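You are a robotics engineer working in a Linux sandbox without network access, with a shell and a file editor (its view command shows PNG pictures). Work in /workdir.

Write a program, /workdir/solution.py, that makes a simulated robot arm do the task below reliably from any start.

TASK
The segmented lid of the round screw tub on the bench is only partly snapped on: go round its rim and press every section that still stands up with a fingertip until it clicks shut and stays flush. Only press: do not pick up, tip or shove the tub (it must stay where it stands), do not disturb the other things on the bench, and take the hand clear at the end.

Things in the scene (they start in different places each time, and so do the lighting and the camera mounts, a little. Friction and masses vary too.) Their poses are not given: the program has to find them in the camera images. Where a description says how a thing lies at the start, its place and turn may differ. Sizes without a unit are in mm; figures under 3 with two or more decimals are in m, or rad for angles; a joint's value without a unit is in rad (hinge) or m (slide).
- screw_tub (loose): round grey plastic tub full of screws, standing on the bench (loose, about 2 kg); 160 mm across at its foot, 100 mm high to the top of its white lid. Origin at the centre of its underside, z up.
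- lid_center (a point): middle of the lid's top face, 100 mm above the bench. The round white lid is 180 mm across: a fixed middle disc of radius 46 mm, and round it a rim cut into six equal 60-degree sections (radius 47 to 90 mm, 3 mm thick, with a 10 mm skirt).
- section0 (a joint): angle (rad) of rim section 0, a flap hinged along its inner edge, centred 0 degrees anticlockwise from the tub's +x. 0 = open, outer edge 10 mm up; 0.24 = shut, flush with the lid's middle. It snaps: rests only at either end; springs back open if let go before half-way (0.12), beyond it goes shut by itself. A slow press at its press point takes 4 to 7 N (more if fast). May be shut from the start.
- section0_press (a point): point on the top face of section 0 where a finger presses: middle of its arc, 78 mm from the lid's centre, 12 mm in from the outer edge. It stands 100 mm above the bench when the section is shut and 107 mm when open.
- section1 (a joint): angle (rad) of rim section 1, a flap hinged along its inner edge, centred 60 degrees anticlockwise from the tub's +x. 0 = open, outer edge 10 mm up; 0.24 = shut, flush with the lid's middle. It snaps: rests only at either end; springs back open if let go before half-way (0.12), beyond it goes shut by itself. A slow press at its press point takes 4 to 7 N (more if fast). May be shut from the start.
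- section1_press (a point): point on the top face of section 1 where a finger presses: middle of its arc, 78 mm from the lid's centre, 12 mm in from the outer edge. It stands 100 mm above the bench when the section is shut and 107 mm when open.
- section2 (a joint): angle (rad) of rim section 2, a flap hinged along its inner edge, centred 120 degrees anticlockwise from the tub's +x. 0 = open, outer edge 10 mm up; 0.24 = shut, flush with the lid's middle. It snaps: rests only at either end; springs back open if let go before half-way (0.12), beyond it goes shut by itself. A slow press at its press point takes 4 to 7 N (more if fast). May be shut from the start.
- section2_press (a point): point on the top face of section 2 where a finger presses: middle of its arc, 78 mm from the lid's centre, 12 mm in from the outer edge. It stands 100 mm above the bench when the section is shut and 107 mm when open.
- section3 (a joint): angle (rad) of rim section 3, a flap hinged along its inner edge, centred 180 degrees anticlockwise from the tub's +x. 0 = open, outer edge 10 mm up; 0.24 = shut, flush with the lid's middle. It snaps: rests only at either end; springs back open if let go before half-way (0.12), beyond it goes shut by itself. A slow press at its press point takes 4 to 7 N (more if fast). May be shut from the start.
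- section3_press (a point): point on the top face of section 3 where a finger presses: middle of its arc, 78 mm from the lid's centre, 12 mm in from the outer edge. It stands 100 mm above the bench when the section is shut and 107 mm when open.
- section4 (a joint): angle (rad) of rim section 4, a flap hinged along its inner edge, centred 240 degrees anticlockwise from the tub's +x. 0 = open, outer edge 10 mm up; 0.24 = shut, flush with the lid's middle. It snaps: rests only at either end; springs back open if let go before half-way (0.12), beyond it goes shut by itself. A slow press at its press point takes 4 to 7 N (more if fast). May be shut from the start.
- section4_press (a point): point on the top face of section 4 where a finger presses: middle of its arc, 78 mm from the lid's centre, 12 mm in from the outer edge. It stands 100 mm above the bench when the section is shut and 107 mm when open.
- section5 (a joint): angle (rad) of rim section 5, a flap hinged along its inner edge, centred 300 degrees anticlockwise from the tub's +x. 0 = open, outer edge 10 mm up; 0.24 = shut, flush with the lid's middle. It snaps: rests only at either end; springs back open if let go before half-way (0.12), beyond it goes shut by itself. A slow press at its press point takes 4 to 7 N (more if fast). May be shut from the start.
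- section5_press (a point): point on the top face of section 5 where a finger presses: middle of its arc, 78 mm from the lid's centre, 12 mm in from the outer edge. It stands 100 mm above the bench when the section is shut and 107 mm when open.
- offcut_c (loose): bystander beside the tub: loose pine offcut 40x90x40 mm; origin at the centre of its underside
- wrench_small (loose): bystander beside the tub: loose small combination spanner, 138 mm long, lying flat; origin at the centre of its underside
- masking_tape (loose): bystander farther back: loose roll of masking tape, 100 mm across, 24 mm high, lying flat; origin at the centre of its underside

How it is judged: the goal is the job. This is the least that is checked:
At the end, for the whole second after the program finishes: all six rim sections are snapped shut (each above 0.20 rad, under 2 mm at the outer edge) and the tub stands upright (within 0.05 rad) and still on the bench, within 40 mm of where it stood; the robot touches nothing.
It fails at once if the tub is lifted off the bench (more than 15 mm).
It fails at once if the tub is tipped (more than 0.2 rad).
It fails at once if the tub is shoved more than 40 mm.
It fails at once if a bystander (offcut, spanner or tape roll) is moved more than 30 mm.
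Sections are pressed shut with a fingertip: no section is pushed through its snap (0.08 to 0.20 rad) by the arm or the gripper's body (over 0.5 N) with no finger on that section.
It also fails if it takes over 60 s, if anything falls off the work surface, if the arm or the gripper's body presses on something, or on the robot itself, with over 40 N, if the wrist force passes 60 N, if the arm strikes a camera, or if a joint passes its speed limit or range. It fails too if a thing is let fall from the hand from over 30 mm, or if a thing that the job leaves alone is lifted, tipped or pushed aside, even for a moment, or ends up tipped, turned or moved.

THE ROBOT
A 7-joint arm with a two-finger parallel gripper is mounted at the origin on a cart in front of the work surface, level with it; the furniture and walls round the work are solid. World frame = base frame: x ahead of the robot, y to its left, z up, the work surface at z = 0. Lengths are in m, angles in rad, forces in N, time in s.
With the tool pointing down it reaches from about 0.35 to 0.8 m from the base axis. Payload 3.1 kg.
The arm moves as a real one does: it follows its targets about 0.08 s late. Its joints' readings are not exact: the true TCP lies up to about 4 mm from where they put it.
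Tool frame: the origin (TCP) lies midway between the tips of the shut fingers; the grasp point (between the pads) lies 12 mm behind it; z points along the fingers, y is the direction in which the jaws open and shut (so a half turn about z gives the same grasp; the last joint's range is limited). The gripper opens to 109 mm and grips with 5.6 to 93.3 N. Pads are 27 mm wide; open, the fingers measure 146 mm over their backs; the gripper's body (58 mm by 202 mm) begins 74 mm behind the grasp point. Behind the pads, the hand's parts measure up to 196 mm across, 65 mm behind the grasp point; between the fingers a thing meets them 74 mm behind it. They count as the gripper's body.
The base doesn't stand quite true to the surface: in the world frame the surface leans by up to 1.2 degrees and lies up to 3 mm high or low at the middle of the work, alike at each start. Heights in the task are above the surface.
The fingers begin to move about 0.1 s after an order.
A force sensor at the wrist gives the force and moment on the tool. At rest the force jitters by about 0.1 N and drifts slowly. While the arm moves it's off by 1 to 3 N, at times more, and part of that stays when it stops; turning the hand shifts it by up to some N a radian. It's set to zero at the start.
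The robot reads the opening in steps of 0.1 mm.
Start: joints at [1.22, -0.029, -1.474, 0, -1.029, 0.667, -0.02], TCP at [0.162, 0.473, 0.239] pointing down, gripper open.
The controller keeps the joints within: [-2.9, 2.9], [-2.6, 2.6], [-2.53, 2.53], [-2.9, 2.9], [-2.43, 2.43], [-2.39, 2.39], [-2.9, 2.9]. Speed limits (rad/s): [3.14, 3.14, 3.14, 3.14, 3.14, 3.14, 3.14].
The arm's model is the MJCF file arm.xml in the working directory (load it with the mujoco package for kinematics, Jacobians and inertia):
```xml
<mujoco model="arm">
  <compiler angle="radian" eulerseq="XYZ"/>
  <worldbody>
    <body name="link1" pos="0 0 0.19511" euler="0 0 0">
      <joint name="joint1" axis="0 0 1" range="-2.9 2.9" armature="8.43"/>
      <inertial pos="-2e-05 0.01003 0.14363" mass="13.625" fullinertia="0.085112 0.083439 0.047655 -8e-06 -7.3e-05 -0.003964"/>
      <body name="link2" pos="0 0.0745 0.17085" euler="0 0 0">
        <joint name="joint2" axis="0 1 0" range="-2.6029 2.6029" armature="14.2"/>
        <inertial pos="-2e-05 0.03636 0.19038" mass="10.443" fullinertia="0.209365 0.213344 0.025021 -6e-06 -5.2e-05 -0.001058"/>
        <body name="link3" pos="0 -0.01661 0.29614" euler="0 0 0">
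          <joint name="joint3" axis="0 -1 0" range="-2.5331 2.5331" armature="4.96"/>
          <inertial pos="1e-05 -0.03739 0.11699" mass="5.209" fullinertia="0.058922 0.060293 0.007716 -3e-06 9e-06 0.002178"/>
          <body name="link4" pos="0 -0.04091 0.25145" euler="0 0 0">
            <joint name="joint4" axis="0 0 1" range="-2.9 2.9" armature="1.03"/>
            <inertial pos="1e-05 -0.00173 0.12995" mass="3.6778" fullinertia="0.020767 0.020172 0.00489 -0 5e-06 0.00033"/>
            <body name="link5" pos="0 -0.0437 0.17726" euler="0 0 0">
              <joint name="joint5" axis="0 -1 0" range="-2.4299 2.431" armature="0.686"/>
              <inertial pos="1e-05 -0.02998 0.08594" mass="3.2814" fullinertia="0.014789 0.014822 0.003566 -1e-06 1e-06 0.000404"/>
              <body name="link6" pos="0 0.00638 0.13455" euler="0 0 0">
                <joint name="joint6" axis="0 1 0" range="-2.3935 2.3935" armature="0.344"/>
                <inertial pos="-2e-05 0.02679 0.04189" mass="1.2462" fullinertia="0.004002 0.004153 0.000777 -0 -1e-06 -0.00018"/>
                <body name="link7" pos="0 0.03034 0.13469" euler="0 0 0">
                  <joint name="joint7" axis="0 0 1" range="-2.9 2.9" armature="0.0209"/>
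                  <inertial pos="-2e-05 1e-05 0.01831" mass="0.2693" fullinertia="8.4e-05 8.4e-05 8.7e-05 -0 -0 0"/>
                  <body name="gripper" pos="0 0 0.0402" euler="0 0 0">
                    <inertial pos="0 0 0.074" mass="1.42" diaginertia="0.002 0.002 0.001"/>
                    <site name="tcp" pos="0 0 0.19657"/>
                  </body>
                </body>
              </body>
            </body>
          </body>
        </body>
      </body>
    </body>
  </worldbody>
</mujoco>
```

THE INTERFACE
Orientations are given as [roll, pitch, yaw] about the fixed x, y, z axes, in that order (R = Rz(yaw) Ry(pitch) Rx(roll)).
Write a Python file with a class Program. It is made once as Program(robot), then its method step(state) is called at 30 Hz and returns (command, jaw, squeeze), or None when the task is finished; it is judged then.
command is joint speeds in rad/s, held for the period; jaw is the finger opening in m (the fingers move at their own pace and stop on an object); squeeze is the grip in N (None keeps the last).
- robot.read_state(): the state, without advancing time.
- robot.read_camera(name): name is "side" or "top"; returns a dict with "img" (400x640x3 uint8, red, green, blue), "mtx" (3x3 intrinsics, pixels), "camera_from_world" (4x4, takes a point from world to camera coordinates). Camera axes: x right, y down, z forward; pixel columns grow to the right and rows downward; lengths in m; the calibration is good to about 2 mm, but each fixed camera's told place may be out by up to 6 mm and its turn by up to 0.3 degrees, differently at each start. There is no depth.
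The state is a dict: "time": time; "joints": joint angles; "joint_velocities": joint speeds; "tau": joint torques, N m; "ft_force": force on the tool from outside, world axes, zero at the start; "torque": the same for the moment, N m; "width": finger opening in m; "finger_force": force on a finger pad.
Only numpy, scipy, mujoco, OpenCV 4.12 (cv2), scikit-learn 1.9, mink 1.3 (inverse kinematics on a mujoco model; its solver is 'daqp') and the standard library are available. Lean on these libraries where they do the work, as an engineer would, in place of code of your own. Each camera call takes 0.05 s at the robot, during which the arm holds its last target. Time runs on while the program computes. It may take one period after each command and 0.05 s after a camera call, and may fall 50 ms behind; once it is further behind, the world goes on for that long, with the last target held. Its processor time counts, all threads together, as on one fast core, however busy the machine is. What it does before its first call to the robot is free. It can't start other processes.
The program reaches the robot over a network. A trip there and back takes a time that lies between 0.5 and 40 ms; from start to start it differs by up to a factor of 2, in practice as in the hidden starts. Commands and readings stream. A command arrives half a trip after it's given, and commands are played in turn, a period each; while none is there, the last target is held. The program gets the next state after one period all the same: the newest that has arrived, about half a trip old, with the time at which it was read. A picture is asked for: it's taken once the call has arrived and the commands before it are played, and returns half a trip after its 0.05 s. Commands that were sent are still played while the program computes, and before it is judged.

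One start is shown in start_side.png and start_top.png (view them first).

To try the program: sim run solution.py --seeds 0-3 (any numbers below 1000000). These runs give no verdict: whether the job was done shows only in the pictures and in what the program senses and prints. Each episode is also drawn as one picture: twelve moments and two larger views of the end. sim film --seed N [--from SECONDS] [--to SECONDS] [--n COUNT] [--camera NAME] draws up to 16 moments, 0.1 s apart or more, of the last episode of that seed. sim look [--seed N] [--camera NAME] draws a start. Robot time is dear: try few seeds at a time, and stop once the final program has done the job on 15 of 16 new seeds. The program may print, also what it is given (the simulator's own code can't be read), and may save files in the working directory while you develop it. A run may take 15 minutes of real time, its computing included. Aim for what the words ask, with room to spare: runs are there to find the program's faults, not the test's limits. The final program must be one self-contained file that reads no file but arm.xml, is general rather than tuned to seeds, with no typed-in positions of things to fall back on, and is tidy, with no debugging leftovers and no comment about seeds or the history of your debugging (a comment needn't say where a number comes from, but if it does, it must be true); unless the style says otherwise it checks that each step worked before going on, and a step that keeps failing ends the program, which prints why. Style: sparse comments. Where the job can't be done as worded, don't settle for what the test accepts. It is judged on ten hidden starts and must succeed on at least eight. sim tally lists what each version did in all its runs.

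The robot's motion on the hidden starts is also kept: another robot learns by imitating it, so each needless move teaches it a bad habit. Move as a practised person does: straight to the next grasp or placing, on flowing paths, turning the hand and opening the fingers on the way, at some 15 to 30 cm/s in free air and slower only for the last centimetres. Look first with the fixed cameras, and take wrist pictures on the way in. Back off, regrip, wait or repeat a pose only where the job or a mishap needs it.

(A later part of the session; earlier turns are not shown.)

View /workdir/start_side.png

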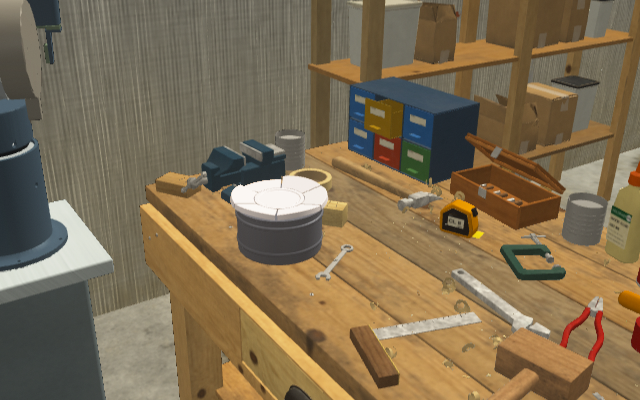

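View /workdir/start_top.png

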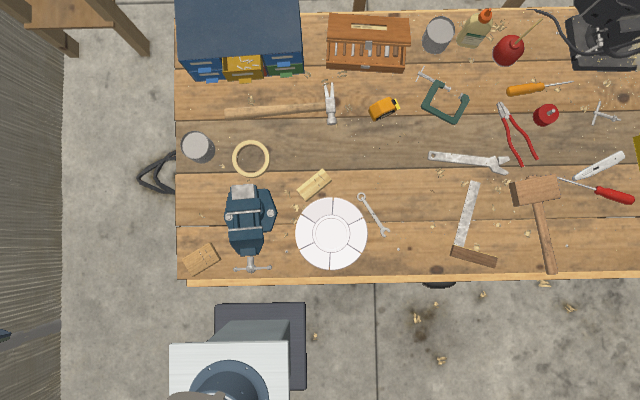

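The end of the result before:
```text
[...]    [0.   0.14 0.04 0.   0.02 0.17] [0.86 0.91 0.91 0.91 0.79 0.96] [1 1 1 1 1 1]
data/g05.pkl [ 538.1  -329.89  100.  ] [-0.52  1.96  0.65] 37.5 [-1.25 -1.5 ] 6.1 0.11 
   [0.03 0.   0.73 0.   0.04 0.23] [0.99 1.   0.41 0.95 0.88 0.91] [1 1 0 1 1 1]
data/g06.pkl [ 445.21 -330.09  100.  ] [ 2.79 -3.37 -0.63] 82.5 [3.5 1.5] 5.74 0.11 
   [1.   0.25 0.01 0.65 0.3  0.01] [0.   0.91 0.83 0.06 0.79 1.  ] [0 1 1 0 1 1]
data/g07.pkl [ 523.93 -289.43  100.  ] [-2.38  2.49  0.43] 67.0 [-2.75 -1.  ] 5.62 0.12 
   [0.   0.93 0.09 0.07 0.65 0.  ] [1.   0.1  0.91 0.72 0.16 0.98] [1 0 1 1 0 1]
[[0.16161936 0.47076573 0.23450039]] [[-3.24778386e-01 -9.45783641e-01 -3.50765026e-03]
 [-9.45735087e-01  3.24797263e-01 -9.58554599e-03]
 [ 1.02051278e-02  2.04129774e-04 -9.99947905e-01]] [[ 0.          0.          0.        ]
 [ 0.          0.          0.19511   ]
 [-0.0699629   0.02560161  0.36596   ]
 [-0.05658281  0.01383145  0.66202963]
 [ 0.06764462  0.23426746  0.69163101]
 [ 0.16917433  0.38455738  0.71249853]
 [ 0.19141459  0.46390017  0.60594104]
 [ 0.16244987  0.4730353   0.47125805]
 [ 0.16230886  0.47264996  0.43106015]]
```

```bash
cd /workdir; mkdir -p logs; cp vis.py exp.py; cat >> exp.py <<'E'

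import mink, pickle
from scipy.interpolate import BPoly
from scipy.spatial.transform import Rotation
class Program:
    def __init__(s, robot):
        s.robot=robot
        s.model=mujoco.MjModel.from_xml_path('arm.xml'); s.data=mujoco.MjData(s.model)
        s.conf=mink.Configuration(s.model)
        s.task=mink.FrameTask('tcp','site',1.0,0.5); s.post=mink.PostureTask(s.model,0.01)
        s.gen=s.run(); s.log=[]; s.tag=0
    def fk(s,q):
        s.data.qpos[:]=q; mujoco.mj_kinematics(s.model,s.data); return s.data.site_xpos[0].copy()
    def step(s,st):
        s.st=st
        c=next(s.gen,None)
        s.log.append(np.r_[st['time'],s.tag,s.p,s.fk(st['joints']),st['ft_force'],st['torque'],st['width'],st['joints']])
        if c is None:
            np.save('/workdir/logs/exp.npy',s.log); return None
        return c,0.0,40.
    def go(s,p,yaw):
        s.p=p; s.yaw=yaw
        s.task.set_target(mink.SE3.from_rotation_and_translation(mink.SO3.from_rpy_radians(np.pi,0,yaw),p))
        v=mink.solve_ik(s.conf,[s.task,s.post],DT,'daqp',damping=1e-6)
        s.conf.integrate_inplace(v,DT); return v
    def glide(s,pts,yaw,vmax,v0,v1,acc=0.6):
        c=BPoly(np.array([s.p,*pts])[:,None],[0,1])(np.linspace(0,1,300))
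        L=np.r_[0,np.cumsum(np.linalg.norm(np.diff(c,axis=0),axis=1))]
        v=np.minimum(vmax,np.sqrt(np.minimum(v0**2+2*acc*L,v1**2+2*acc*(L[-1]-L))))
        T=np.r_[0,np.cumsum(2*np.diff(L)/(v[1:]+v[:-1]))]; y0=s.yaw
        for t in np.linspace(0,T[-1],int(np.ceil(T[-1]/DT))+1)[1:]:
            l=np.interp(t,T,L)
            yield s.go(np.array([np.interp(l,L,x) for x in c.T]),y0+(yaw-y0)*l/L[-1])
    def run(s):
        top,side=View(s.robot.read_camera('top')),View(s.robot.read_camera('side'))
        c=find_lid(top); b=find_sections(top,c)
        sh,ra,shift,tot=read_rim(side,c,b,np.zeros(2),12)
        c=triangulate([top,side],[top.project(c),side.project(c)+shift],c)
        print(c,b,ra>sh)
        s.conf.update(s.st['joints']); s.post.set_target_from_configuration(s.conf)
        s.p=s.fk(s.st['joints']); s.yaw=Rotation.from_matrix(s.data.site_xmat[0].reshape(3,3)).as_euler('xyz')[2]
        yaw=s.yaw+np.arctan2(c[1],c[0])-np.arctan2(s.p[1],s.p[0])
        for k in range(6):
            P=c+0.072*radial(b[k])+UP*0.022; s.tag=10*k
            if k==0:
                yield from s.glide([np.array([.5,.25,.24]),P+UP*.12,P+UP*.12,P],yaw,.3,0,.02)
            else:
                yield from s.glide([np.r_[s.p[:2],.14],P+UP*.018,P],yaw,.2,0,.02)
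            s.tag+=1; f0=s.st['ft_force'][2]; v=0.012 if k<3 else 0.025
            while s.st['ft_force'][2]-f0<11 and s.p[2]>0.09:
                yield s.go(s.p-UP*v*DT,yaw)
        s.tag=99
        yield from s.glide([s.p+UP*.12],yaw,.25,0,0)
        for i in range(6): yield np.zeros(7)
        print(read_rim(View(s.robot.read_camera('side')),c,b,shift*0,6))
E
sim run exp.py --seeds 0; cat > pl.py <<'E'
import numpy as np,matplotlib; matplotlib.use('Agg'); import matplotlib.pyplot as P,sys
L=np.load(sys.argv[1]); f,a=P.subplots(4,1,figsize=(18,13),sharex=True)
a[0].plot(L[:,0],L[:,4],'.-',L[:,0],L[:,7],'.-');a[0].set_ylim(.085,.145);a[1].plot(L[:,0],L[:,8:11],'.-');a[2].plot(L[:,0],L[:,5:8]-L[:,2:5]);a[3].plot(L[:,0],L[:,15:22])
[x.grid() for x in a];P.tight_layout();P.savefig('p.png')
E
python pl.py logs/exp.npy; ls pics
```

```text
seed 0: ran (20.65 s)
  peaks (forces smoothed over 0.04 s; joint_speed as a share of its limit): {'wrist_N': 23.71, 'joint_speed': 0.22}
  printed:
    [ 0.49418335 -0.33570707  0.09930913] [0.54105207 1.58824962 2.63544717 3.68264472 4.72984227 5.77703982] [False  True  True False  True  True]
    (array([0.7889865 , 0.83792037, 0.81493014, 0.65596956, 0.6618537 ,
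           0.84160537], dtype=float32), array([0.        , 0.        , 0.3223209 , 0.21987367, 0.24366698,
           0.25386915], dtype=float32), array([-1.,  1.]), np.float32(5.585465))
seed 0 drawn, picture: /workdir/pics/film_9_0.png
1 run
film_9_0.png
Traceback (most recent call last):
  File "/workdir/pl.py", line 1, in <module>
    import numpy as np,matplotlib; matplotlib.use('Agg'); import matplotlib.pyplot as P,sys
    ^^^^^^^^^^^^^^^^^^^^^^^^^^^^^
ModuleNotFoundError: No module named 'matplotlib'
```

```bash
cd /workdir; python - <<'E'
import numpy as np
L=np.load('logs/exp.npy')
for i,r in enumerate(L):
    if (r[1]%10==1 and r[7]<.114) or i%4==0 or L[max(i-8,0),1]%10==1: print(f"{r[0]:.2f} {r[1]:.0f} z {r[4]*1e3:.1f} {r[7]*1e3:.1f} exy {(r[5]-r[2])*1e3:.1f} {(r[6]-r[3])*1e3:.1f} F {r[8]:.1f} {r[9]:.1f} {r[10]:.1f} w{r[14]*1e3:.0f}")
print(L[-1,15:])
E
```

View /workdir/pics/film_9_0.png

```text
0.00 0 z 234.5 234.5 exy -1.1 0.7 F 0.0 0.0 0.0 w109
0.28 0 z 234.6 234.1 exy -6.4 5.5 F 0.5 1.7 -1.6 w109
0.42 0 z 234.9 238.0 exy -15.2 13.0 F -2.3 1.4 0.7 w91
0.55 0 z 235.3 238.3 exy -22.4 19.8 F -1.0 1.1 -1.7 w64
0.68 0 z 235.7 238.7 exy -27.9 27.1 F -2.8 1.5 0.5 w37
0.82 0 z 236.2 239.4 exy -26.8 29.7 F -2.2 -0.1 0.7 w10
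0.95 0 z 236.6 240.1 exy -24.4 30.9 F -0.6 -1.1 -1.2 w1
1.08 0 z 237.0 240.7 exy -22.6 32.1 F 0.1 1.9 0.8 w0
1.22 0 z 237.4 241.1 exy -20.9 33.1 F 1.8 0.8 -1.3 w0
1.35 0 z 237.7 241.6 exy -19.4 34.0 F -0.3 1.6 -2.2 w0
1.48 0 z 237.9 241.9 exy -18.0 34.6 F 1.2 0.7 1.0 w0
1.62 0 z 238.1 242.2 exy -16.7 35.2 F -0.0 1.3 1.0 w0
1.75 0 z 238.2 242.1 exy -16.1 35.3 F 0.1 0.8 -0.4 w0
1.88 0 z 238.2 242.3 exy -14.9 35.6 F 1.5 -0.5 -0.4 w0
2.02 0 z 238.0 242.2 exy -13.9 35.9 F 1.0 -0.7 0.3 w0
2.15 0 z 237.7 242.0 exy -13.0 36.2 F -0.2 0.7 -0.8 w0
2.28 0 z 237.2 241.7 exy -12.2 36.4 F 2.0 0.9 0.8 w0
2.42 0 z 236.4 241.1 exy -11.4 36.6 F 1.3 -0.1 0.0 w0
2.55 0 z 235.2 240.2 exy -10.7 36.8 F 0.5 -0.6 -0.0 w0
2.68 0 z 233.4 238.9 exy -10.0 36.9 F 0.6 -0.4 -1.1 w0
2.82 0 z 230.8 237.0 exy -9.3 37.0 F 1.3 -0.2 -0.2 w0
2.95 0 z 226.9 234.2 exy -8.6 37.1 F 1.8 -0.7 0.9 w0
3.08 0 z 220.5 230.1 exy -7.8 36.9 F 2.0 1.1 1.5 w0
3.22 0 z 208.9 223.7 exy -6.6 35.7 F 0.2 -2.9 1.4 w0
3.35 0 z 184.3 212.4 exy -4.0 27.4 F 0.3 -3.5 1.4 w0
3.48 0 z 154.0 188.5 exy -0.8 4.3 F 1.4 -2.5 1.0 w0
3.62 0 z 132.9 154.6 exy -2.5 -2.5 F -0.2 -2.1 -2.9 w0
3.75 0 z 122.4 133.8 exy -2.1 -2.4 F 0.7 -1.4 -1.5 w0
3.88 1 z 120.1 125.9 exy 0.1 -2.7 F 1.1 -1.5 -0.8 w0
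4.02 1 z 118.5 126.0 exy 2.4 -2.9 F 0.4 -1.0 0.5 w0
4.08 1 z 117.7 125.8 exy 3.1 -2.9 F 0.9 -1.8 0.3 w0
4.12 1 z 117.3 125.4 exy 3.1 -2.7 F 1.0 -1.9 0.2 w0
4.15 1 z 116.9 124.9 exy 2.9 -2.5 F 0.5 -1.5 0.0 w0
4.18 1 z 116.5 124.4 exy 2.8 -2.3 F 0.7 -1.9 -0.0 w0
4.22 1 z 116.1 123.8 exy 2.7 -2.2 F 1.0 -1.7 0.5 w0
4.25 1 z 115.7 123.2 exy 2.7 -2.1 F 0.8 -1.8 0.3 w0
4.28 1 z 115.3 122.6 exy 2.6 -2.1 F 0.8 -1.5 -0.1 w0
4.32 1 z 114.9 122.0 exy 2.5 -2.0 F 0.8 -1.3 -0.1 w0
4.35 1 z 114.5 121.5 exy 2.5 -2.0 F 0.7 -1.8 -0.3 w0
4.38 1 z 114.1 121.0 exy 2.5 -1.9 F 0.2 -1.3 -0.2 w0
4.42 1 z 113.7 120.5 exy 2.4 -1.9 F 0.4 -1.2 0.0 w0
4.45 1 z 113.3 120.1 exy 2.4 -1.9 F 0.9 -1.2 -0.3 w0
4.48 1 z 112.9 119.7 exy 2.5 -1.9 F 0.6 -1.3 -0.1 w0
4.52 1 z 112.5 119.2 exy 2.5 -1.9 F 0.7 -1.5 -0.2 w0
4.55 1 z 112.1 118.8 exy 2.5 -1.9 F 1.0 -1.1 0.0 w0
4.58 1 z 111.7 118.4 exy 2.5 -1.9 F 0.9 -1.5 0.0 w0
4.62 1 z 111.3 118.0 exy 2.5 -1.9 F 0.6 -1.8 -0.0 w0
4.65 1 z 110.9 117.6 exy 2.5 -1.9 F 0.9 -1.4 -0.1 w0
4.68 1 z 110.5 117.2 exy 2.5 -1.9 F 0.3 -2.0 0.5 w0
4.72 1 z 110.1 116.8 exy 2.5 -1.9 F 0.6 -1.5 0.2 w0
4.75 1 z 109.7 116.4 exy 2.5 -1.9 F 0.6 -1.9 0.4 w0
4.78 1 z 109.3 115.9 exy 2.5 -1.9 F 0.5 -1.7 -0.2 w0
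4.82 1 z 108.9 115.5 exy 2.5 -1.9 F 0.7 -1.5 -0.2 w0
4.85 1 z 108.5 115.1 exy 2.5 -1.9 F 0.8 -1.9 -0.1 w0
4.88 1 z 108.1 114.7 exy 2.5 -1.9 F 0.7 -1.7 0.2 w0
4.92 1 z 107.7 114.3 exy 2.5 -1.9 F 0.9 -1.3 0.2 w0
4.95 1 z 107.3 113.9 exy 2.5 -1.9 F 0.9 -1.3 -0.0 w0
4.98 1 z 106.9 113.5 exy 2.5 -1.9 F 1.0 -1.4 0.1 w0
5.02 1 z 106.5 113.1 exy 2.5 -1.9 F 0.7 -1.7 0.1 w0
5.05 1 z 106.1 112.7 exy 2.5 -1.9 F 0.5 -1.6 0.1 w0
5.08 1 z 105.7 112.3 exy 2.5 -1.9 F 0.7 -1.6 -0.1 w0
5.12 1 z 105.3 111.9 exy 2.5 -1.9 F 0.3 -1.5 -0.0 w0
5.15 1 z 104.9 111.5 exy 2.5 -1.9 F 0.0 -1.7 -0.3 w0
5.18 1 z 104.5 111.1 exy 2.5 -1.9 F 0.7 -1.9 -0.2 w0
5.22 1 z 104.1 110.7 exy 2.5 -1.9 F 0.9 -1.9 0.3 w0
5.25 1 z 103.7 110.3 exy 2.5 -1.9 F 0.5 -2.3 0.3 w0
5.28 1 z 103.3 109.9 exy 2.5 -1.9 F 1.0 -1.7 -0.1 w0
5.32 1 z 102.9 109.5 exy 2.5 -1.9 F 0.7 -1.6 -0.3 w0
5.35 1 z 102.5 109.1 exy 2.5 -1.9 F 0.8 -1.2 0.6 w0
5.38 1 z 102.1 108.7 exy 2.5 -1.9 F 0.8 -1.2 0.2 w0
5.42 1 z 101.7 108.3 exy 2.5 -1.9 F 0.6 -1.2 -0.3 w0
5.45 1 z 101.3 107.9 exy 2.5 -1.9 F 0.5 -1.5 0.3 w0
5.48 1 z 100.9 107.5 exy 2.5 -1.9 F 0.6 -1.7 0.2 w0
5.52 1 z 100.5 107.1 exy 2.5 -1.9 F 0.3 -1.9 0.4 w0
5.55 1 z 100.1 106.7 exy 2.5 -1.9 F 0.7 -1.5 0.7 w0
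5.58 1 z 99.7 106.3 exy 2.5 -1.9 F 0.6 -1.5 0.2 w0
5.62 1 z 99.3 105.9 exy 2.6 -1.9 F 0.4 -1.2 0.3 w0
5.65 1 z 98.9 105.5 exy 2.6 -1.9 F 0.3 -1.4 0.4 w0
5.68 1 z 98.5 105.1 exy 2.6 -1.9 F 1.0 -1.3 0.6 w0
5.72 1 z 98.1 104.7 exy 2.5 -1.9 F 0.9 -1.7 0.1 w0
5.75 1 z 97.7 104.3 exy 2.6 -1.9 F 0.9 -1.8 0.2 w0
5.78 1 z 97.3 103.9 exy 2.6 -1.9 F 0.8 -1.9 0.3 w0
5.82 1 z 96.9 103.5 exy 2.6 -1.9 F 0.9 -1.5 0.2 w0
5.85 1 z 96.5 103.1 exy 2.6 -1.9 F 0.8 -1.6 -0.0 w0
5.88 1 z 96.1 102.7 exy 2.6 -1.9 F 0.8 -1.8 0.5 w0
5.92 1 z 95.7 102.3 exy 2.6 -1.9 F 1.1 -1.6 0.3 w0
5.95 1 z 95.3 101.9 exy 2.6 -1.9 F 1.2 -1.6 0.3 w0
5.98 1 z 94.9 101.5 exy 2.6 -1.9 F 0.8 -1.4 0.4 w0
6.02 1 z 94.5 101.1 exy 2.6 -1.9 F 0.6 -1.2 0.4 w0
6.05 1 z 94.1 100.9 exy 2.6 -1.9 F 0.0 -1.1 5.8 w0
6.08 1 z 93.7 101.0 exy 2.6 -1.9 F -0.2 -0.5 3.2 w0
6.12 1 z 93.3 100.9 exy 2.6 -1.9 F -0.8 -0.5 7.8 w0
6.15 10 z 93.7 100.9 exy 2.6 -1.9 F -1.1 -0.1 9.9 w0
6.18 10 z 94.6 100.8 exy 2.6 -2.0 F -1.7 0.3 10.8 w0
6.22 10 z 96.3 100.8 exy 2.7 -2.0 F -2.2 0.2 14.0 w0
6.25 10 z 98.5 100.8 exy 2.9 -2.1 F -2.2 0.5 13.5 w0
6.28 10 z 101.5 100.8 exy 3.3 -2.3 F -2.3 0.6 13.0 w0
6.32 10 z 105.0 100.8 exy 4.1 -2.8 F -2.0 0.2 12.6 w0
6.35 10 z 108.9 101.0 exy 5.4 -3.5 F -0.5 -0.7 6.0 w0
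6.38 10 z 113.2 101.3 exy 7.3 -4.5 F 2.2 -2.5 -1.1 w0
6.42 10 z 117.7 102.3 exy 9.1 -5.5 F 0.8 -1.7 -2.7 w0
6.55 10 z 130.5 119.7 exy 22.3 -12.8 F 0.9 -3.9 -0.6 w0
6.68 10 z 132.1 137.4 exy 27.1 -15.4 F 3.4 -2.2 2.4 w0
6.82 10 z 125.8 140.4 exy 17.0 -9.7 F 0.1 -1.4 0.5 w0
6.95 11 z 120.9 134.7 exy 5.5 -3.3 F -0.8 -0.8 1.0 w0
7.08 11 z 119.3 126.6 exy 2.2 -1.5 F 0.2 -1.1 -0.7 w0
7.22 11 z 117.7 124.5 exy 3.5 -2.2 F 0.8 -1.4 0.0 w0
7.25 11 z 117.3 124.0 exy 3.5 -2.2 F 0.7 -1.4 -0.4 w0
7.28 11 z 116.9 123.6 exy 3.4 -2.2 F 1.0 -1.4 -0.0 w0
7.32 11 z 116.5 123.1 exy 3.3 -2.0 F 0.9 -1.3 0.1 w0
7.35 11 z 116.1 122.6 exy 3.1 -2.0 F 1.1 -1.3 0.4 w0
7.38 11 z 115.7 122.1 exy 3.1 -2.0 F 0.7 -1.6 0.2 w0
7.42 11 z 115.3 121.6 exy 3.0 -1.9 F 0.3 -1.4 0.0 w0
7.45 11 z 114.9 121.2 exy 2.9 -1.9 F 0.7 -1.2 0.1 w0
7.48 11 z 114.5 120.7 exy 2.9 -1.8 F 0.9 -1.2 -0.1 w0
7.52 11 z 114.1 120.3 exy 2.9 -1.8 F 0.9 -1.5 0.1 w0
7.55 11 z 113.7 119.9 exy 2.8 -1.8 F 1.0 -1.3 0.2 w0
7.58 11 z 113.3 119.5 exy 2.8 -1.8 F 1.2 -1.4 -0.1 w0
7.62 11 z 112.9 119.1 exy 2.8 -1.8 F 0.7 -1.3 -0.1 w0
7.65 11 z 112.5 118.7 exy 2.8 -1.8 F 0.5 -1.6 0.1 w0
7.68 11 z 112.1 118.2 exy 2.8 -1.8 F 0.3 -1.5 0.2 w0
7.72 11 z 111.7 117.8 exy 2.8 -1.8 F 0.9 -1.2 0.0 w0
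7.75 11 z 111.3 117.4 exy 2.8 -1.8 F 0.4 -1.3 0.1 w0
7.78 11 z 110.9 117.0 exy 2.8 -1.8 F 1.0 -1.1 -0.2 w0
7.82 11 z 110.5 116.6 exy 2.8 -1.8 F 0.9 -1.0 -0.0 w0
7.85 11 z 110.1 116.2 exy 2.8 -1.8 F 0.9 -1.4 0.1 w0
7.88 11 z 109.7 115.8 exy 2.8 -1.8 F 0.8 -1.5 0.6 w0
7.92 11 z 109.3 115.4 exy 2.8 -1.8 F 0.6 -0.6 0.4 w0
7.95 11 z 108.9 115.0 exy 2.8 -1.8 F 0.7 -1.3 0.2 w0
7.98 11 z 108.5 114.6 exy 2.8 -1.8 F 0.4 -1.6 -0.1 w0
8.02 11 z 108.1 114.2 exy 2.8 -1.8 F 0.6 -1.8 0.2 w0
8.05 11 z 107.7 113.8 exy 2.8 -1.8 F 0.7 -1.1 -0.3 w0
8.08 11 z 107.3 113.4 exy 2.8 -1.8 F 0.9 -1.2 0.2 w0
8.12 11 z 106.9 113.0 exy 2.8 -1.8 F 0.5 -1.2 0.3 w0
8.15 11 z 106.5 112.6 exy 2.8 -1.8 F 0.4 -1.5 0.2 w0
8.18 11 z 106.1 112.2 exy 2.8 -1.8 F 0.7 -1.3 0.2 w0
8.22 11 z 105.7 111.8 exy 2.8 -1.8 F 0.4 -1.4 0.4 w0
8.25 11 z 105.3 111.4 exy 2.8 -1.8 F 0.8 -1.8 0.3 w0
8.28 11 z 104.9 111.0 exy 2.8 -1.8 F 0.8 -1.5 -0.1 w0
8.32 11 z 104.5 110.6 exy 2.8 -1.8 F 0.6 -1.5 0.7 w0
8.35 11 z 104.1 110.2 exy 2.8 -1.8 F 0.1 -1.7 3.0 w0
8.38 11 z 103.7 110.1 exy 2.8 -1.8 F -0.0 -1.0 4.2 w0
8.42 11 z 103.3 110.0 exy 2.9 -1.8 F -0.2 -0.7 4.5 w0
8.45 11 z 102.9 109.7 exy 2.9 -1.7 F -0.5 -0.4 4.9 w0
8.48 11 z 102.5 109.3 exy 2.8 -1.7 F -0.1 -0.3 4.5 w0
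8.52 11 z 102.1 108.7 exy 2.8 -1.6 F -0.1 0.5 3.5 w0
8.55 11 z 101.7 108.1 exy 2.8 -1.5 F 0.5 0.3 2.8 w0
8.58 11 z 101.3 107.5 exy 2.7 -1.4 F 0.8 0.9 2.0 w0
8.62 11 z 100.9 106.9 exy 2.7 -1.4 F 0.7 -0.5 1.4 w0
8.65 11 z 100.5 106.3 exy 2.7 -1.6 F 0.6 -1.9 0.3 w0
8.68 11 z 100.1 105.8 exy 2.8 -1.8 F 0.6 -1.7 -0.0 w0
8.72 11 z 99.7 105.3 exy 2.8 -1.9 F 0.7 -1.8 0.5 w0
8.75 11 z 99.3 104.9 exy 2.9 -1.8 F 1.1 -1.3 0.1 w0
8.78 11 z 98.9 104.6 exy 2.9 -1.7 F 1.3 -1.1 -0.1 w0
8.82 11 z 98.5 104.2 exy 2.8 -1.8 F 0.5 -1.2 -0.4 w0
8.85 11 z 98.1 103.9 exy 2.8 -1.9 F 0.5 -1.3 -0.2 w0
8.88 11 z 97.7 103.6 exy 2.8 -2.0 F 0.5 -1.6 -0.2 w0
8.92 11 z 97.3 103.2 exy 2.8 -1.9 F 0.5 -1.5 0.3 w0
8.95 11 z 96.9 102.9 exy 2.9 -2.0 F 0.1 -1.6 0.0 w0
8.98 11 z 96.5 102.5 exy 2.8 -2.0 F 0.4 -1.8 0.6 w0
9.02 11 z 96.1 102.1 exy 2.8 -2.0 F 0.6 -1.6 0.4 w0
9.05 11 z 95.7 101.7 exy 2.8 -2.0 F 0.3 -1.9 0.1 w0
9.08 11 z 95.3 101.3 exy 2.8 -1.9 F 0.2 -1.7 0.3 w0
9.12 11 z 94.9 100.9 exy 2.8 -1.9 F 0.4 -1.8 0.2 w0
9.15 11 z 94.5 100.7 exy 2.8 -1.9 F 0.3 -1.0 6.0 w0
9.18 11 z 94.1 100.8 exy 2.8 -2.0 F -0.4 -0.6 4.0 w0
9.22 11 z 93.7 100.7 exy 2.8 -1.9 F -0.9 -0.9 8.8 w0
9.25 11 z 93.3 100.6 exy 2.8 -2.0 F -1.4 0.2 11.1 w0
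9.28 20 z 93.7 100.6 exy 2.9 -2.0 F -1.6 0.4 12.4 w0
9.32 20 z 94.6 100.6 exy 2.9 -2.0 F -2.3 0.6 15.3 w0
9.35 20 z 96.3 100.5 exy 3.0 -1.9 F -2.4 1.0 16.6 w0
9.38 20 z 98.5 100.5 exy 3.1 -1.8 F -2.5 1.3 17.5 w0
9.42 20 z 101.5 100.5 exy 3.6 -1.6 F -2.6 1.0 17.0 w0
9.45 20 z 105.0 100.6 exy 4.3 -1.1 F -2.4 0.9 15.4 w0
9.48 20 z 108.9 100.7 exy 5.6 -0.3 F -0.6 -0.4 7.2 w0
9.52 20 z 113.2 101.1 exy 7.5 1.0 F 1.9 -2.0 -1.4 w0
9.62 20 z 125.5 108.7 exy 14.3 8.3 F 2.3 -0.2 -1.0 w0
9.75 20 z 132.6 130.5 exy 26.7 11.0 F 1.7 -1.4 1.1 w0
9.88 20 z 129.6 141.4 exy 23.1 6.5 F -0.1 -1.9 1.1 w0
10.02 20 z 122.3 137.3 exy 9.2 -1.0 F -0.8 -1.1 -0.3 w0
10.15 21 z 120.1 126.8 exy 0.3 -2.5 F -0.6 -0.6 -1.9 w0
10.28 21 z 118.5 124.1 exy 1.7 -2.6 F 0.5 -2.1 -0.0 w0
10.35 21 z 117.7 123.9 exy 2.8 -2.7 F 1.1 -1.8 0.1 w0
10.38 21 z 117.3 123.6 exy 2.8 -2.7 F 0.6 -1.4 0.1 w0
10.42 21 z 116.9 123.3 exy 2.8 -2.6 F 0.5 -1.4 0.5 w0
10.45 21 z 116.5 122.8 exy 2.7 -2.6 F 0.5 -1.1 -0.2 w0
10.48 21 z 116.1 122.4 exy 2.7 -2.5 F 1.1 -1.4 0.2 w0
10.52 21 z 115.7 121.9 exy 2.7 -2.5 F 0.7 -1.6 0.0 w0
10.55 21 z 115.3 121.4 exy 2.6 -2.4 F 0.9 -1.4 0.2 w0
10.58 21 z 114.9 120.9 exy 2.6 -2.3 F 0.6 -1.6 0.2 w0
10.62 21 z 114.5 120.5 exy 2.6 -2.2 F 0.9 -1.7 0.1 w0
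10.65 21 z 114.1 120.0 exy 2.6 -2.2 F 1.0 -1.6 0.5 w0
10.68 21 z 113.7 119.6 exy 2.6 -2.2 F 1.1 -1.5 0.6 w0
10.72 21 z 113.3 119.2 exy 2.6 -2.2 F 0.8 -1.7 0.7 w0
10.75 21 z 112.9 118.8 exy 2.6 -2.2 F 0.4 -1.7 0.4 w0
10.78 21 z 112.5 118.4 exy 2.6 -2.2 F 0.2 -1.9 0.2 w0
10.82 21 z 112.1 118.0 exy 2.6 -2.1 F 0.5 -1.8 0.1 w0
10.85 21 z 111.7 117.6 exy 2.6 -2.2 F 0.5 -1.7 -0.1 w0
10.88 21 z 111.3 117.1 exy 2.6 -2.1 F 0.6 -1.5 0.5 w0
10.92 21 z 110.9 116.7 exy 2.6 -2.1 F 1.1 -1.6 0.0 w0
10.95 21 z 110.5 116.3 exy 2.6 -2.1 F 1.0 -1.6 0.0 w0
10.98 21 z 110.1 115.9 exy 2.6 -2.1 F 1.0 -1.5 0.0 w0
11.02 21 z 109.7 115.5 exy 2.6 -2.1 F 0.9 -1.6 0.1 w0
11.05 21 z 109.3 115.1 exy 2.6 -2.1 F 1.2 -1.3 0.1 w0
11.08 21 z 108.9 114.7 exy 2.6 -2.1 F 0.7 -1.8 -0.4 w0
11.12 21 z 108.5 114.3 exy 2.6 -2.1 F 0.3 -1.9 -0.1 w0
11.15 21 z 108.1 113.9 exy 2.6 -2.1 F 0.4 -1.4 -0.3 w0
11.18 21 z 107.7 113.5 exy 2.6 -2.1 F 0.5 -1.3 -0.4 w0
11.22 21 z 107.3 113.1 exy 2.6 -2.1 F 0.2 -1.1 -0.6 w0
11.25 21 z 106.9 112.7 exy 2.6 -2.1 F 0.7 -1.4 0.1 w0
11.28 21 z 106.5 112.3 exy 2.6 -2.1 F 0.4 -1.6 0.0 w0
11.32 21 z 106.1 111.9 exy 2.6 -2.1 F 0.2 -1.8 -0.0 w0
11.35 21 z 105.7 111.5 exy 2.6 -2.1 F 0.4 -1.5 0.1 w0
11.38 21 z 105.3 111.1 exy 2.6 -2.1 F 0.4 -1.7 0.0 w0
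11.42 21 z 104.9 110.7 exy 2.6 -2.1 F 0.6 -2.1 -0.3 w0
11.45 21 z 104.5 110.3 exy 2.6 -2.1 F 0.6 -1.6 -0.3 w0
11.48 21 z 104.1 109.9 exy 2.6 -2.1 F 0.6 -1.3 -0.4 w0
11.52 21 z 103.7 109.5 exy 2.6 -2.1 F 0.6 -1.5 0.7 w0
11.55 21 z 103.3 109.2 exy 2.6 -2.1 F 0.5 -1.0 3.9 w0
11.58 21 z 102.9 109.2 exy 2.6 -2.1 F -0.1 -0.8 4.9 w0
11.62 21 z 102.5 109.1 exy 2.6 -2.2 F -0.7 -0.7 5.6 w0
11.65 21 z 102.1 108.8 exy 2.6 -2.1 F -0.6 -0.4 6.0 w0
11.68 21 z 101.7 108.3 exy 2.5 -2.1 F -0.6 -1.0 5.4 w0
11.72 21 z 101.3 107.6 exy 2.3 -2.0 F -0.7 -1.2 3.8 w0
11.75 21 z 100.9 107.0 exy 2.2 -1.9 F -0.4 -1.6 2.9 w0
11.78 21 z 100.5 106.3 exy 2.3 -1.9 F 0.2 -1.5 1.8 w0
11.82 21 z 100.1 105.7 exy 2.3 -1.9 F -0.3 -1.5 0.7 w0
11.85 21 z 99.7 105.2 exy 2.6 -2.1 F 0.4 -1.8 0.3 w0
11.88 21 z 99.3 104.7 exy 2.8 -2.2 F 0.7 -1.9 -0.3 w0
11.92 21 z 98.9 104.3 exy 2.8 -2.3 F 1.3 -1.7 0.3 w0
11.95 21 z 98.5 104.0 exy 2.8 -2.2 F 1.2 -1.7 -0.3 w0
11.98 21 z 98.1 103.7 exy 2.8 -2.2 F 1.0 -1.5 0.2 w0
12.02 21 z 97.7 103.3 exy 2.8 -2.2 F 0.8 -1.7 -0.3 w0
12.05 21 z 97.3 103.0 exy 2.8 -2.2 F 0.6 -1.4 -0.3 w0
12.08 21 z 96.9 102.6 exy 2.8 -2.2 F 0.8 -1.5 0.1 w0
12.12 21 z 96.5 102.2 exy 2.8 -2.2 F 1.0 -1.5 0.2 w0
12.15 21 z 96.1 101.8 exy 2.8 -2.2 F 1.1 -1.5 0.1 w0
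12.18 21 z 95.7 101.5 exy 2.8 -2.2 F 0.8 -1.4 0.2 w0
12.22 21 z 95.3 101.1 exy 2.8 -2.2 F 0.4 -1.2 3.7 w0
12.25 21 z 94.9 101.1 exy 2.8 -2.2 F 0.0 -0.4 5.3 w0
12.28 21 z 94.5 101.1 exy 2.8 -2.2 F -0.4 -0.4 6.2 w0
12.32 30 z 94.9 101.0 exy 2.8 -2.2 F -1.0 0.0 11.3 w0
12.35 30 z 95.8 101.0 exy 2.8 -2.2 F -1.2 0.6 11.6 w0
12.38 30 z 97.4 100.9 exy 2.8 -2.1 F -2.0 1.1 14.6 w0
12.42 30 z 99.7 100.9 exy 2.8 -1.9 F -2.1 1.3 15.1 w0
12.45 30 z 102.6 100.9 exy 2.8 -1.4 F -1.9 1.1 14.7 w0
12.48 30 z 106.0 101.0 exy 2.8 -0.5 F -1.7 1.1 13.2 w0
12.52 30 z 109.9 101.1 exy 2.7 1.1 F 0.2 0.1 4.4 w0
12.55 30 z 114.2 101.7 exy 2.5 3.6 F 1.6 -1.3 -1.1 w0
12.68 30 z 128.8 115.5 exy 0.9 19.6 F -0.4 -0.2 -1.2 w0
12.82 30 z 132.7 136.5 exy 4.6 22.6 F 0.1 -1.6 1.7 w0
12.95 30 z 127.8 140.0 exy 3.8 13.6 F 0.5 -3.0 1.8 w0
13.08 30 z 121.3 132.9 exy 2.4 -0.3 F 1.9 -2.9 0.9 w0
13.22 31 z 118.0 124.0 exy 0.1 -1.1 F 0.1 -1.2 -1.1 w0
13.35 31 z 114.6 123.6 exy 2.6 -2.8 F 1.6 -2.0 0.9 w0
13.38 31 z 113.8 123.1 exy 3.0 -2.8 F 1.3 -1.6 0.1 w0
13.42 31 z 113.0 122.3 exy 2.9 -2.6 F 0.8 -0.9 0.4 w0
13.45 31 z 112.1 121.5 exy 2.7 -2.5 F 0.3 -0.7 0.9 w0
13.48 31 z 111.3 120.5 exy 2.6 -2.4 F 0.0 -1.0 0.2 w0
13.52 31 z 110.5 119.5 exy 2.6 -2.3 F 0.3 -0.7 0.3 w0
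13.55 31 z 109.6 118.4 exy 2.5 -2.3 F 0.6 -1.0 0.1 w0
13.58 31 z 108.8 117.3 exy 2.5 -2.2 F 0.7 -1.4 -0.0 w0
13.62 31 z 108.0 116.3 exy 2.4 -2.2 F 0.4 -1.2 -0.5 w0
13.65 31 z 107.1 115.3 exy 2.3 -2.1 F 0.3 -1.4 -0.3 w0
13.68 31 z 106.3 114.4 exy 2.4 -2.1 F 1.1 -1.2 0.2 w0
13.72 31 z 105.5 113.5 exy 2.4 -2.1 F 0.4 -1.1 -0.1 w0
13.75 31 z 104.6 112.6 exy 2.4 -2.2 F 0.5 -1.3 0.3 w0
13.78 31 z 103.8 111.8 exy 2.4 -2.2 F 0.6 -1.5 0.5 w0
13.82 31 z 103.0 110.9 exy 2.4 -2.2 F 0.5 -1.9 0.0 w0
13.85 31 z 102.1 110.1 exy 2.4 -2.2 F 0.4 -1.4 0.2 w0
13.88 31 z 101.3 109.2 exy 2.5 -2.2 F 0.3 -1.8 -0.2 w0
13.92 31 z 100.5 108.4 exy 2.5 -2.2 F 0.1 -1.8 0.0 w0
13.95 31 z 99.6 107.5 exy 2.5 -2.2 F -0.2 -1.5 0.4 w0
13.98 31 z 98.8 106.7 exy 2.4 -2.2 F 0.3 -1.4 1.0 w0
14.02 31 z 98.0 105.9 exy 2.4 -2.3 F 0.3 -1.4 0.5 w0
14.05 31 z 97.1 105.0 exy 2.4 -2.3 F 0.3 -1.1 0.1 w0
14.08 31 z 96.3 104.2 exy 2.4 -2.4 F 0.5 -1.2 0.8 w0
14.12 31 z 95.5 103.3 exy 2.4 -2.3 F 0.9 -1.7 0.5 w0
14.15 31 z 94.6 102.5 exy 2.4 -2.4 F 0.5 -0.6 0.1 w0
14.18 31 z 93.8 101.7 exy 2.4 -2.3 F -0.1 -1.3 9.9 w0
14.22 31 z 93.0 101.8 exy 2.4 -2.4 F -0.5 0.5 8.5 w0
14.25 40 z 93.4 101.7 exy 2.4 -2.4 F -1.6 0.1 12.9 w0
14.28 40 z 94.3 101.6 exy 2.4 -2.4 F -3.1 1.4 20.4 w0
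14.32 40 z 95.9 101.6 exy 2.3 -2.4 F -3.1 2.4 22.1 w0
14.35 40 z 98.2 101.5 exy 2.2 -2.3 F -3.9 2.1 25.1 w0
14.38 40 z 101.2 101.5 exy 1.8 -2.0 F -3.8 2.0 23.4 w0
14.42 40 z 104.7 101.6 exy 1.0 -1.6 F -3.4 2.5 21.7 w0
14.45 40 z 108.7 101.7 exy -0.4 -0.9 F -2.2 0.9 12.7 w0
14.48 40 z 113.0 102.0 exy -2.4 0.3 F -0.0 -1.1 0.1 w0
14.55 40 z 121.7 105.1 exy -10.0 4.8 F -0.1 -0.8 -2.9 w0
14.68 40 z 131.8 127.0 exy -19.8 9.5 F -0.8 -0.7 1.9 w0
14.82 40 z 131.0 140.2 exy -16.8 7.1 F -0.0 -0.9 2.5 w0
14.95 40 z 123.9 136.3 exy -6.3 1.8 F 1.1 -2.6 0.3 w0
15.08 41 z 119.6 126.4 exy 1.6 -2.0 F 1.6 -1.5 -0.2 w0
15.22 41 z 116.3 123.1 exy 0.2 -0.9 F 0.0 -1.0 -0.3 w0
15.32 41 z 113.8 123.3 exy 2.4 -2.7 F 1.0 -1.9 0.4 w0
15.35 41 z 113.0 122.7 exy 2.3 -2.7 F 1.0 -2.1 -0.1 w0
15.38 41 z 112.1 121.9 exy 2.1 -2.5 F 0.5 -1.9 -0.1 w0
15.42 41 z 111.3 121.1 exy 1.9 -2.3 F -0.1 -1.5 0.3 w0
15.45 41 z 110.5 120.5 exy 2.0 -2.3 F 0.9 -0.8 0.5 w0
15.48 41 z 109.6 119.8 exy 2.3 -2.5 F 0.4 -1.4 0.7 w0
15.52 41 z 108.8 118.9 exy 2.4 -2.7 F 0.3 -1.8 0.4 w0
15.55 41 z 108.0 117.9 exy 2.4 -2.7 F 0.6 -2.3 -0.1 w0
15.58 41 z 107.1 116.7 exy 2.3 -2.6 F 0.7 -2.2 0.2 w0
15.62 41 z 106.3 115.6 exy 2.1 -2.4 F 1.7 -1.6 0.5 w0
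15.65 41 z 105.5 114.5 exy 2.0 -2.3 F 1.4 -2.1 -0.3 w0
15.68 41 z 104.6 113.4 exy 1.9 -2.3 F 1.4 -1.5 -0.3 w0
15.72 41 z 103.8 112.4 exy 1.9 -2.3 F 1.0 -1.3 0.5 w0
15.75 41 z 103.0 111.6 exy 1.9 -2.4 F 0.8 -1.7 3.7 w0
15.78 41 z 102.1 111.1 exy 2.0 -2.5 F 0.2 -1.2 3.4 w0
15.82 41 z 101.3 110.6 exy 2.0 -2.6 F -0.6 -1.5 3.9 w0
15.85 41 z 100.5 109.9 exy 2.0 -2.8 F -0.9 -1.8 3.5 w0
15.88 41 z 99.6 108.9 exy 2.0 -2.9 F -0.5 -2.5 2.4 w0
15.92 41 z 98.8 107.8 exy 2.1 -3.0 F 0.1 -2.4 1.0 w0
15.95 41 z 98.0 106.7 exy 2.3 -2.8 F 0.9 -1.6 0.1 w0
15.98 41 z 97.1 105.5 exy 2.2 -2.4 F 1.1 -1.2 0.1 w0
16.02 41 z 96.3 104.3 exy 2.1 -2.0 F 0.5 -1.3 -0.1 w0
16.05 41 z 95.5 103.3 exy 1.8 -2.0 F 0.7 -1.7 -0.2 w0
16.08 41 z 94.6 102.4 exy 1.7 -2.0 F 1.2 -1.5 -0.1 w0
16.12 41 z 93.8 101.9 exy 1.8 -2.1 F -0.2 -1.1 7.8 w0
16.15 41 z 93.0 102.0 exy 1.8 -2.2 F -1.2 -0.2 4.5 w0
16.18 50 z 93.4 101.9 exy 1.8 -2.1 F -2.6 -0.4 12.1 w0
16.22 50 z 94.3 101.8 exy 1.8 -2.2 F -2.9 1.0 17.5 w0
16.25 50 z 95.9 101.8 exy 1.7 -2.2 F -3.1 1.7 17.8 w0
16.28 50 z 98.2 101.7 exy 1.6 -2.3 F -4.3 1.4 21.7 w0
16.32 50 z 101.2 101.7 exy 1.2 -2.6 F -3.9 1.7 19.7 w0
16.35 50 z 104.7 101.8 exy 0.4 -3.0 F -3.6 1.8 18.9 w0
16.38 50 z 108.7 101.9 exy -0.9 -3.8 F -2.9 0.4 12.3 w0
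16.42 50 z 113.0 102.2 exy -3.0 -5.0 F -0.8 -2.2 0.4 w0
16.55 50 z 128.3 113.5 exy -17.8 -11.4 F -2.4 -1.4 -1.9 w0
16.68 50 z 132.6 136.7 exy -18.9 -17.8 F -1.8 -1.2 2.3 w0
16.82 50 z 127.8 142.8 exy -9.9 -12.7 F 1.8 -0.9 2.6 w0
16.95 50 z 121.3 132.6 exy 0.3 -1.9 F 2.1 -1.3 -0.2 w0
17.08 51 z 118.0 123.5 exy 0.6 0.8 F 0.6 -1.5 -0.5 w0
17.22 51 z 114.6 123.8 exy 2.7 -2.0 F 1.3 -1.8 0.4 w0
17.25 51 z 113.8 123.4 exy 2.9 -2.3 F 0.7 -1.8 0.7 w0
17.28 51 z 113.0 122.6 exy 2.7 -2.3 F 0.6 -1.5 0.3 w0
17.32 51 z 112.1 121.8 exy 2.3 -2.2 F 0.3 -1.4 -0.0 w0
17.35 51 z 111.3 120.9 exy 2.2 -2.1 F 0.5 -1.5 -0.4 w0
17.38 51 z 110.5 120.1 exy 2.3 -2.1 F 0.8 -1.7 -0.2 w0
17.42 51 z 109.6 119.2 exy 2.3 -2.1 F 0.5 -1.5 -0.6 w0
17.45 51 z 108.8 118.2 exy 2.3 -2.1 F 0.5 -1.6 -0.2 w0
17.48 51 z 108.0 117.2 exy 2.3 -2.1 F 1.0 -1.3 -0.7 w0
17.52 51 z 107.1 116.2 exy 2.2 -2.1 F 0.8 -0.9 -0.6 w0
17.55 51 z 106.3 115.2 exy 2.2 -2.0 F 0.8 -0.9 -0.7 w0
17.58 51 z 105.5 114.3 exy 2.1 -2.0 F 0.7 -1.1 -0.3 w0
17.62 51 z 104.6 113.4 exy 2.1 -2.0 F 1.0 -0.8 -0.2 w0
17.65 51 z 103.8 112.5 exy 2.1 -2.1 F 0.7 -1.1 -0.5 w0
17.68 51 z 103.0 111.6 exy 2.1 -2.2 F -0.1 -1.0 0.1 w0
17.72 51 z 102.1 110.9 exy 2.1 -2.2 F -0.4 -0.5 3.6 w0
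17.75 51 z 101.3 110.4 exy 2.3 -2.3 F 0.0 -1.0 3.3 w0
17.78 51 z 100.5 109.9 exy 2.4 -2.3 F -0.2 -0.9 3.6 w0
17.82 51 z 99.6 109.2 exy 2.5 -2.4 F 0.1 -1.2 3.4 w0
17.85 51 z 98.8 108.3 exy 2.6 -2.5 F 0.8 -0.6 2.1 w0
17.88 51 z 98.0 107.3 exy 2.7 -2.6 F 1.3 -1.1 1.4 w0
17.92 51 z 97.1 106.1 exy 2.8 -2.6 F 1.7 -1.3 0.4 w0
17.95 51 z 96.3 104.9 exy 2.4 -2.4 F 0.6 -0.4 0.8 w0
17.98 51 z 95.5 103.7 exy 1.9 -2.0 F -0.4 -0.7 -0.0 w0
18.02 51 z 94.6 102.6 exy 1.6 -1.8 F -0.2 -1.1 -0.5 w0
18.05 51 z 93.8 101.7 exy 1.6 -1.9 F 0.3 -1.3 0.4 w0
18.08 51 z 93.0 101.4 exy 1.7 -1.9 F -0.2 0.1 7.5 w0
18.12 51 z 92.1 101.5 exy 1.7 -1.9 F -0.9 0.8 5.3 w0
18.15 99 z 92.5 101.3 exy 1.7 -1.9 F -2.1 0.7 13.9 w0
18.18 99 z 93.5 101.3 exy 1.7 -1.9 F -2.7 1.6 16.5 w0
18.22 99 z 95.1 101.3 exy 1.7 -1.9 F -3.1 2.2 17.3 w0
18.25 99 z 97.4 101.2 exy 1.7 -1.9 F -3.9 2.1 22.5 w0
18.28 99 z 100.4 101.2 exy 1.7 -1.9 F -3.3 2.4 19.2 w0
18.32 99 z 104.1 101.2 exy 1.7 -1.9 F -3.3 2.2 18.6 w0
18.35 99 z 108.4 101.3 exy 1.7 -1.9 F -2.2 1.4 13.4 w0
18.38 99 z 113.3 101.7 exy 1.7 -1.9 F 0.5 -0.2 1.9 w0
18.42 99 z 118.9 102.4 exy 1.4 -1.8 F 1.2 -2.0 -1.4 w0
18.55 99 z 148.0 119.5 exy -0.3 -0.6 F -0.8 -1.0 -0.7 w0
18.68 99 z 179.1 153.4 exy 2.3 -2.5 F 0.1 -1.2 -0.8 w0
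18.82 99 z 200.2 187.9 exy 3.8 -3.5 F 0.5 1.3 1.6 w0
18.95 99 z 210.8 209.3 exy 3.4 -3.4 F 0.9 -0.6 0.8 w0
19.08 99 z 212.1 216.7 exy 1.8 -2.2 F 0.2 -1.4 0.0 w0
19.22 99 z 212.1 216.9 exy 1.0 -1.7 F 0.4 -1.1 0.1 w0
[-0.601595    0.47640822 -0.99268507 -0.00218928 -0.78071979  0.88174051
 -0.00303592]
```

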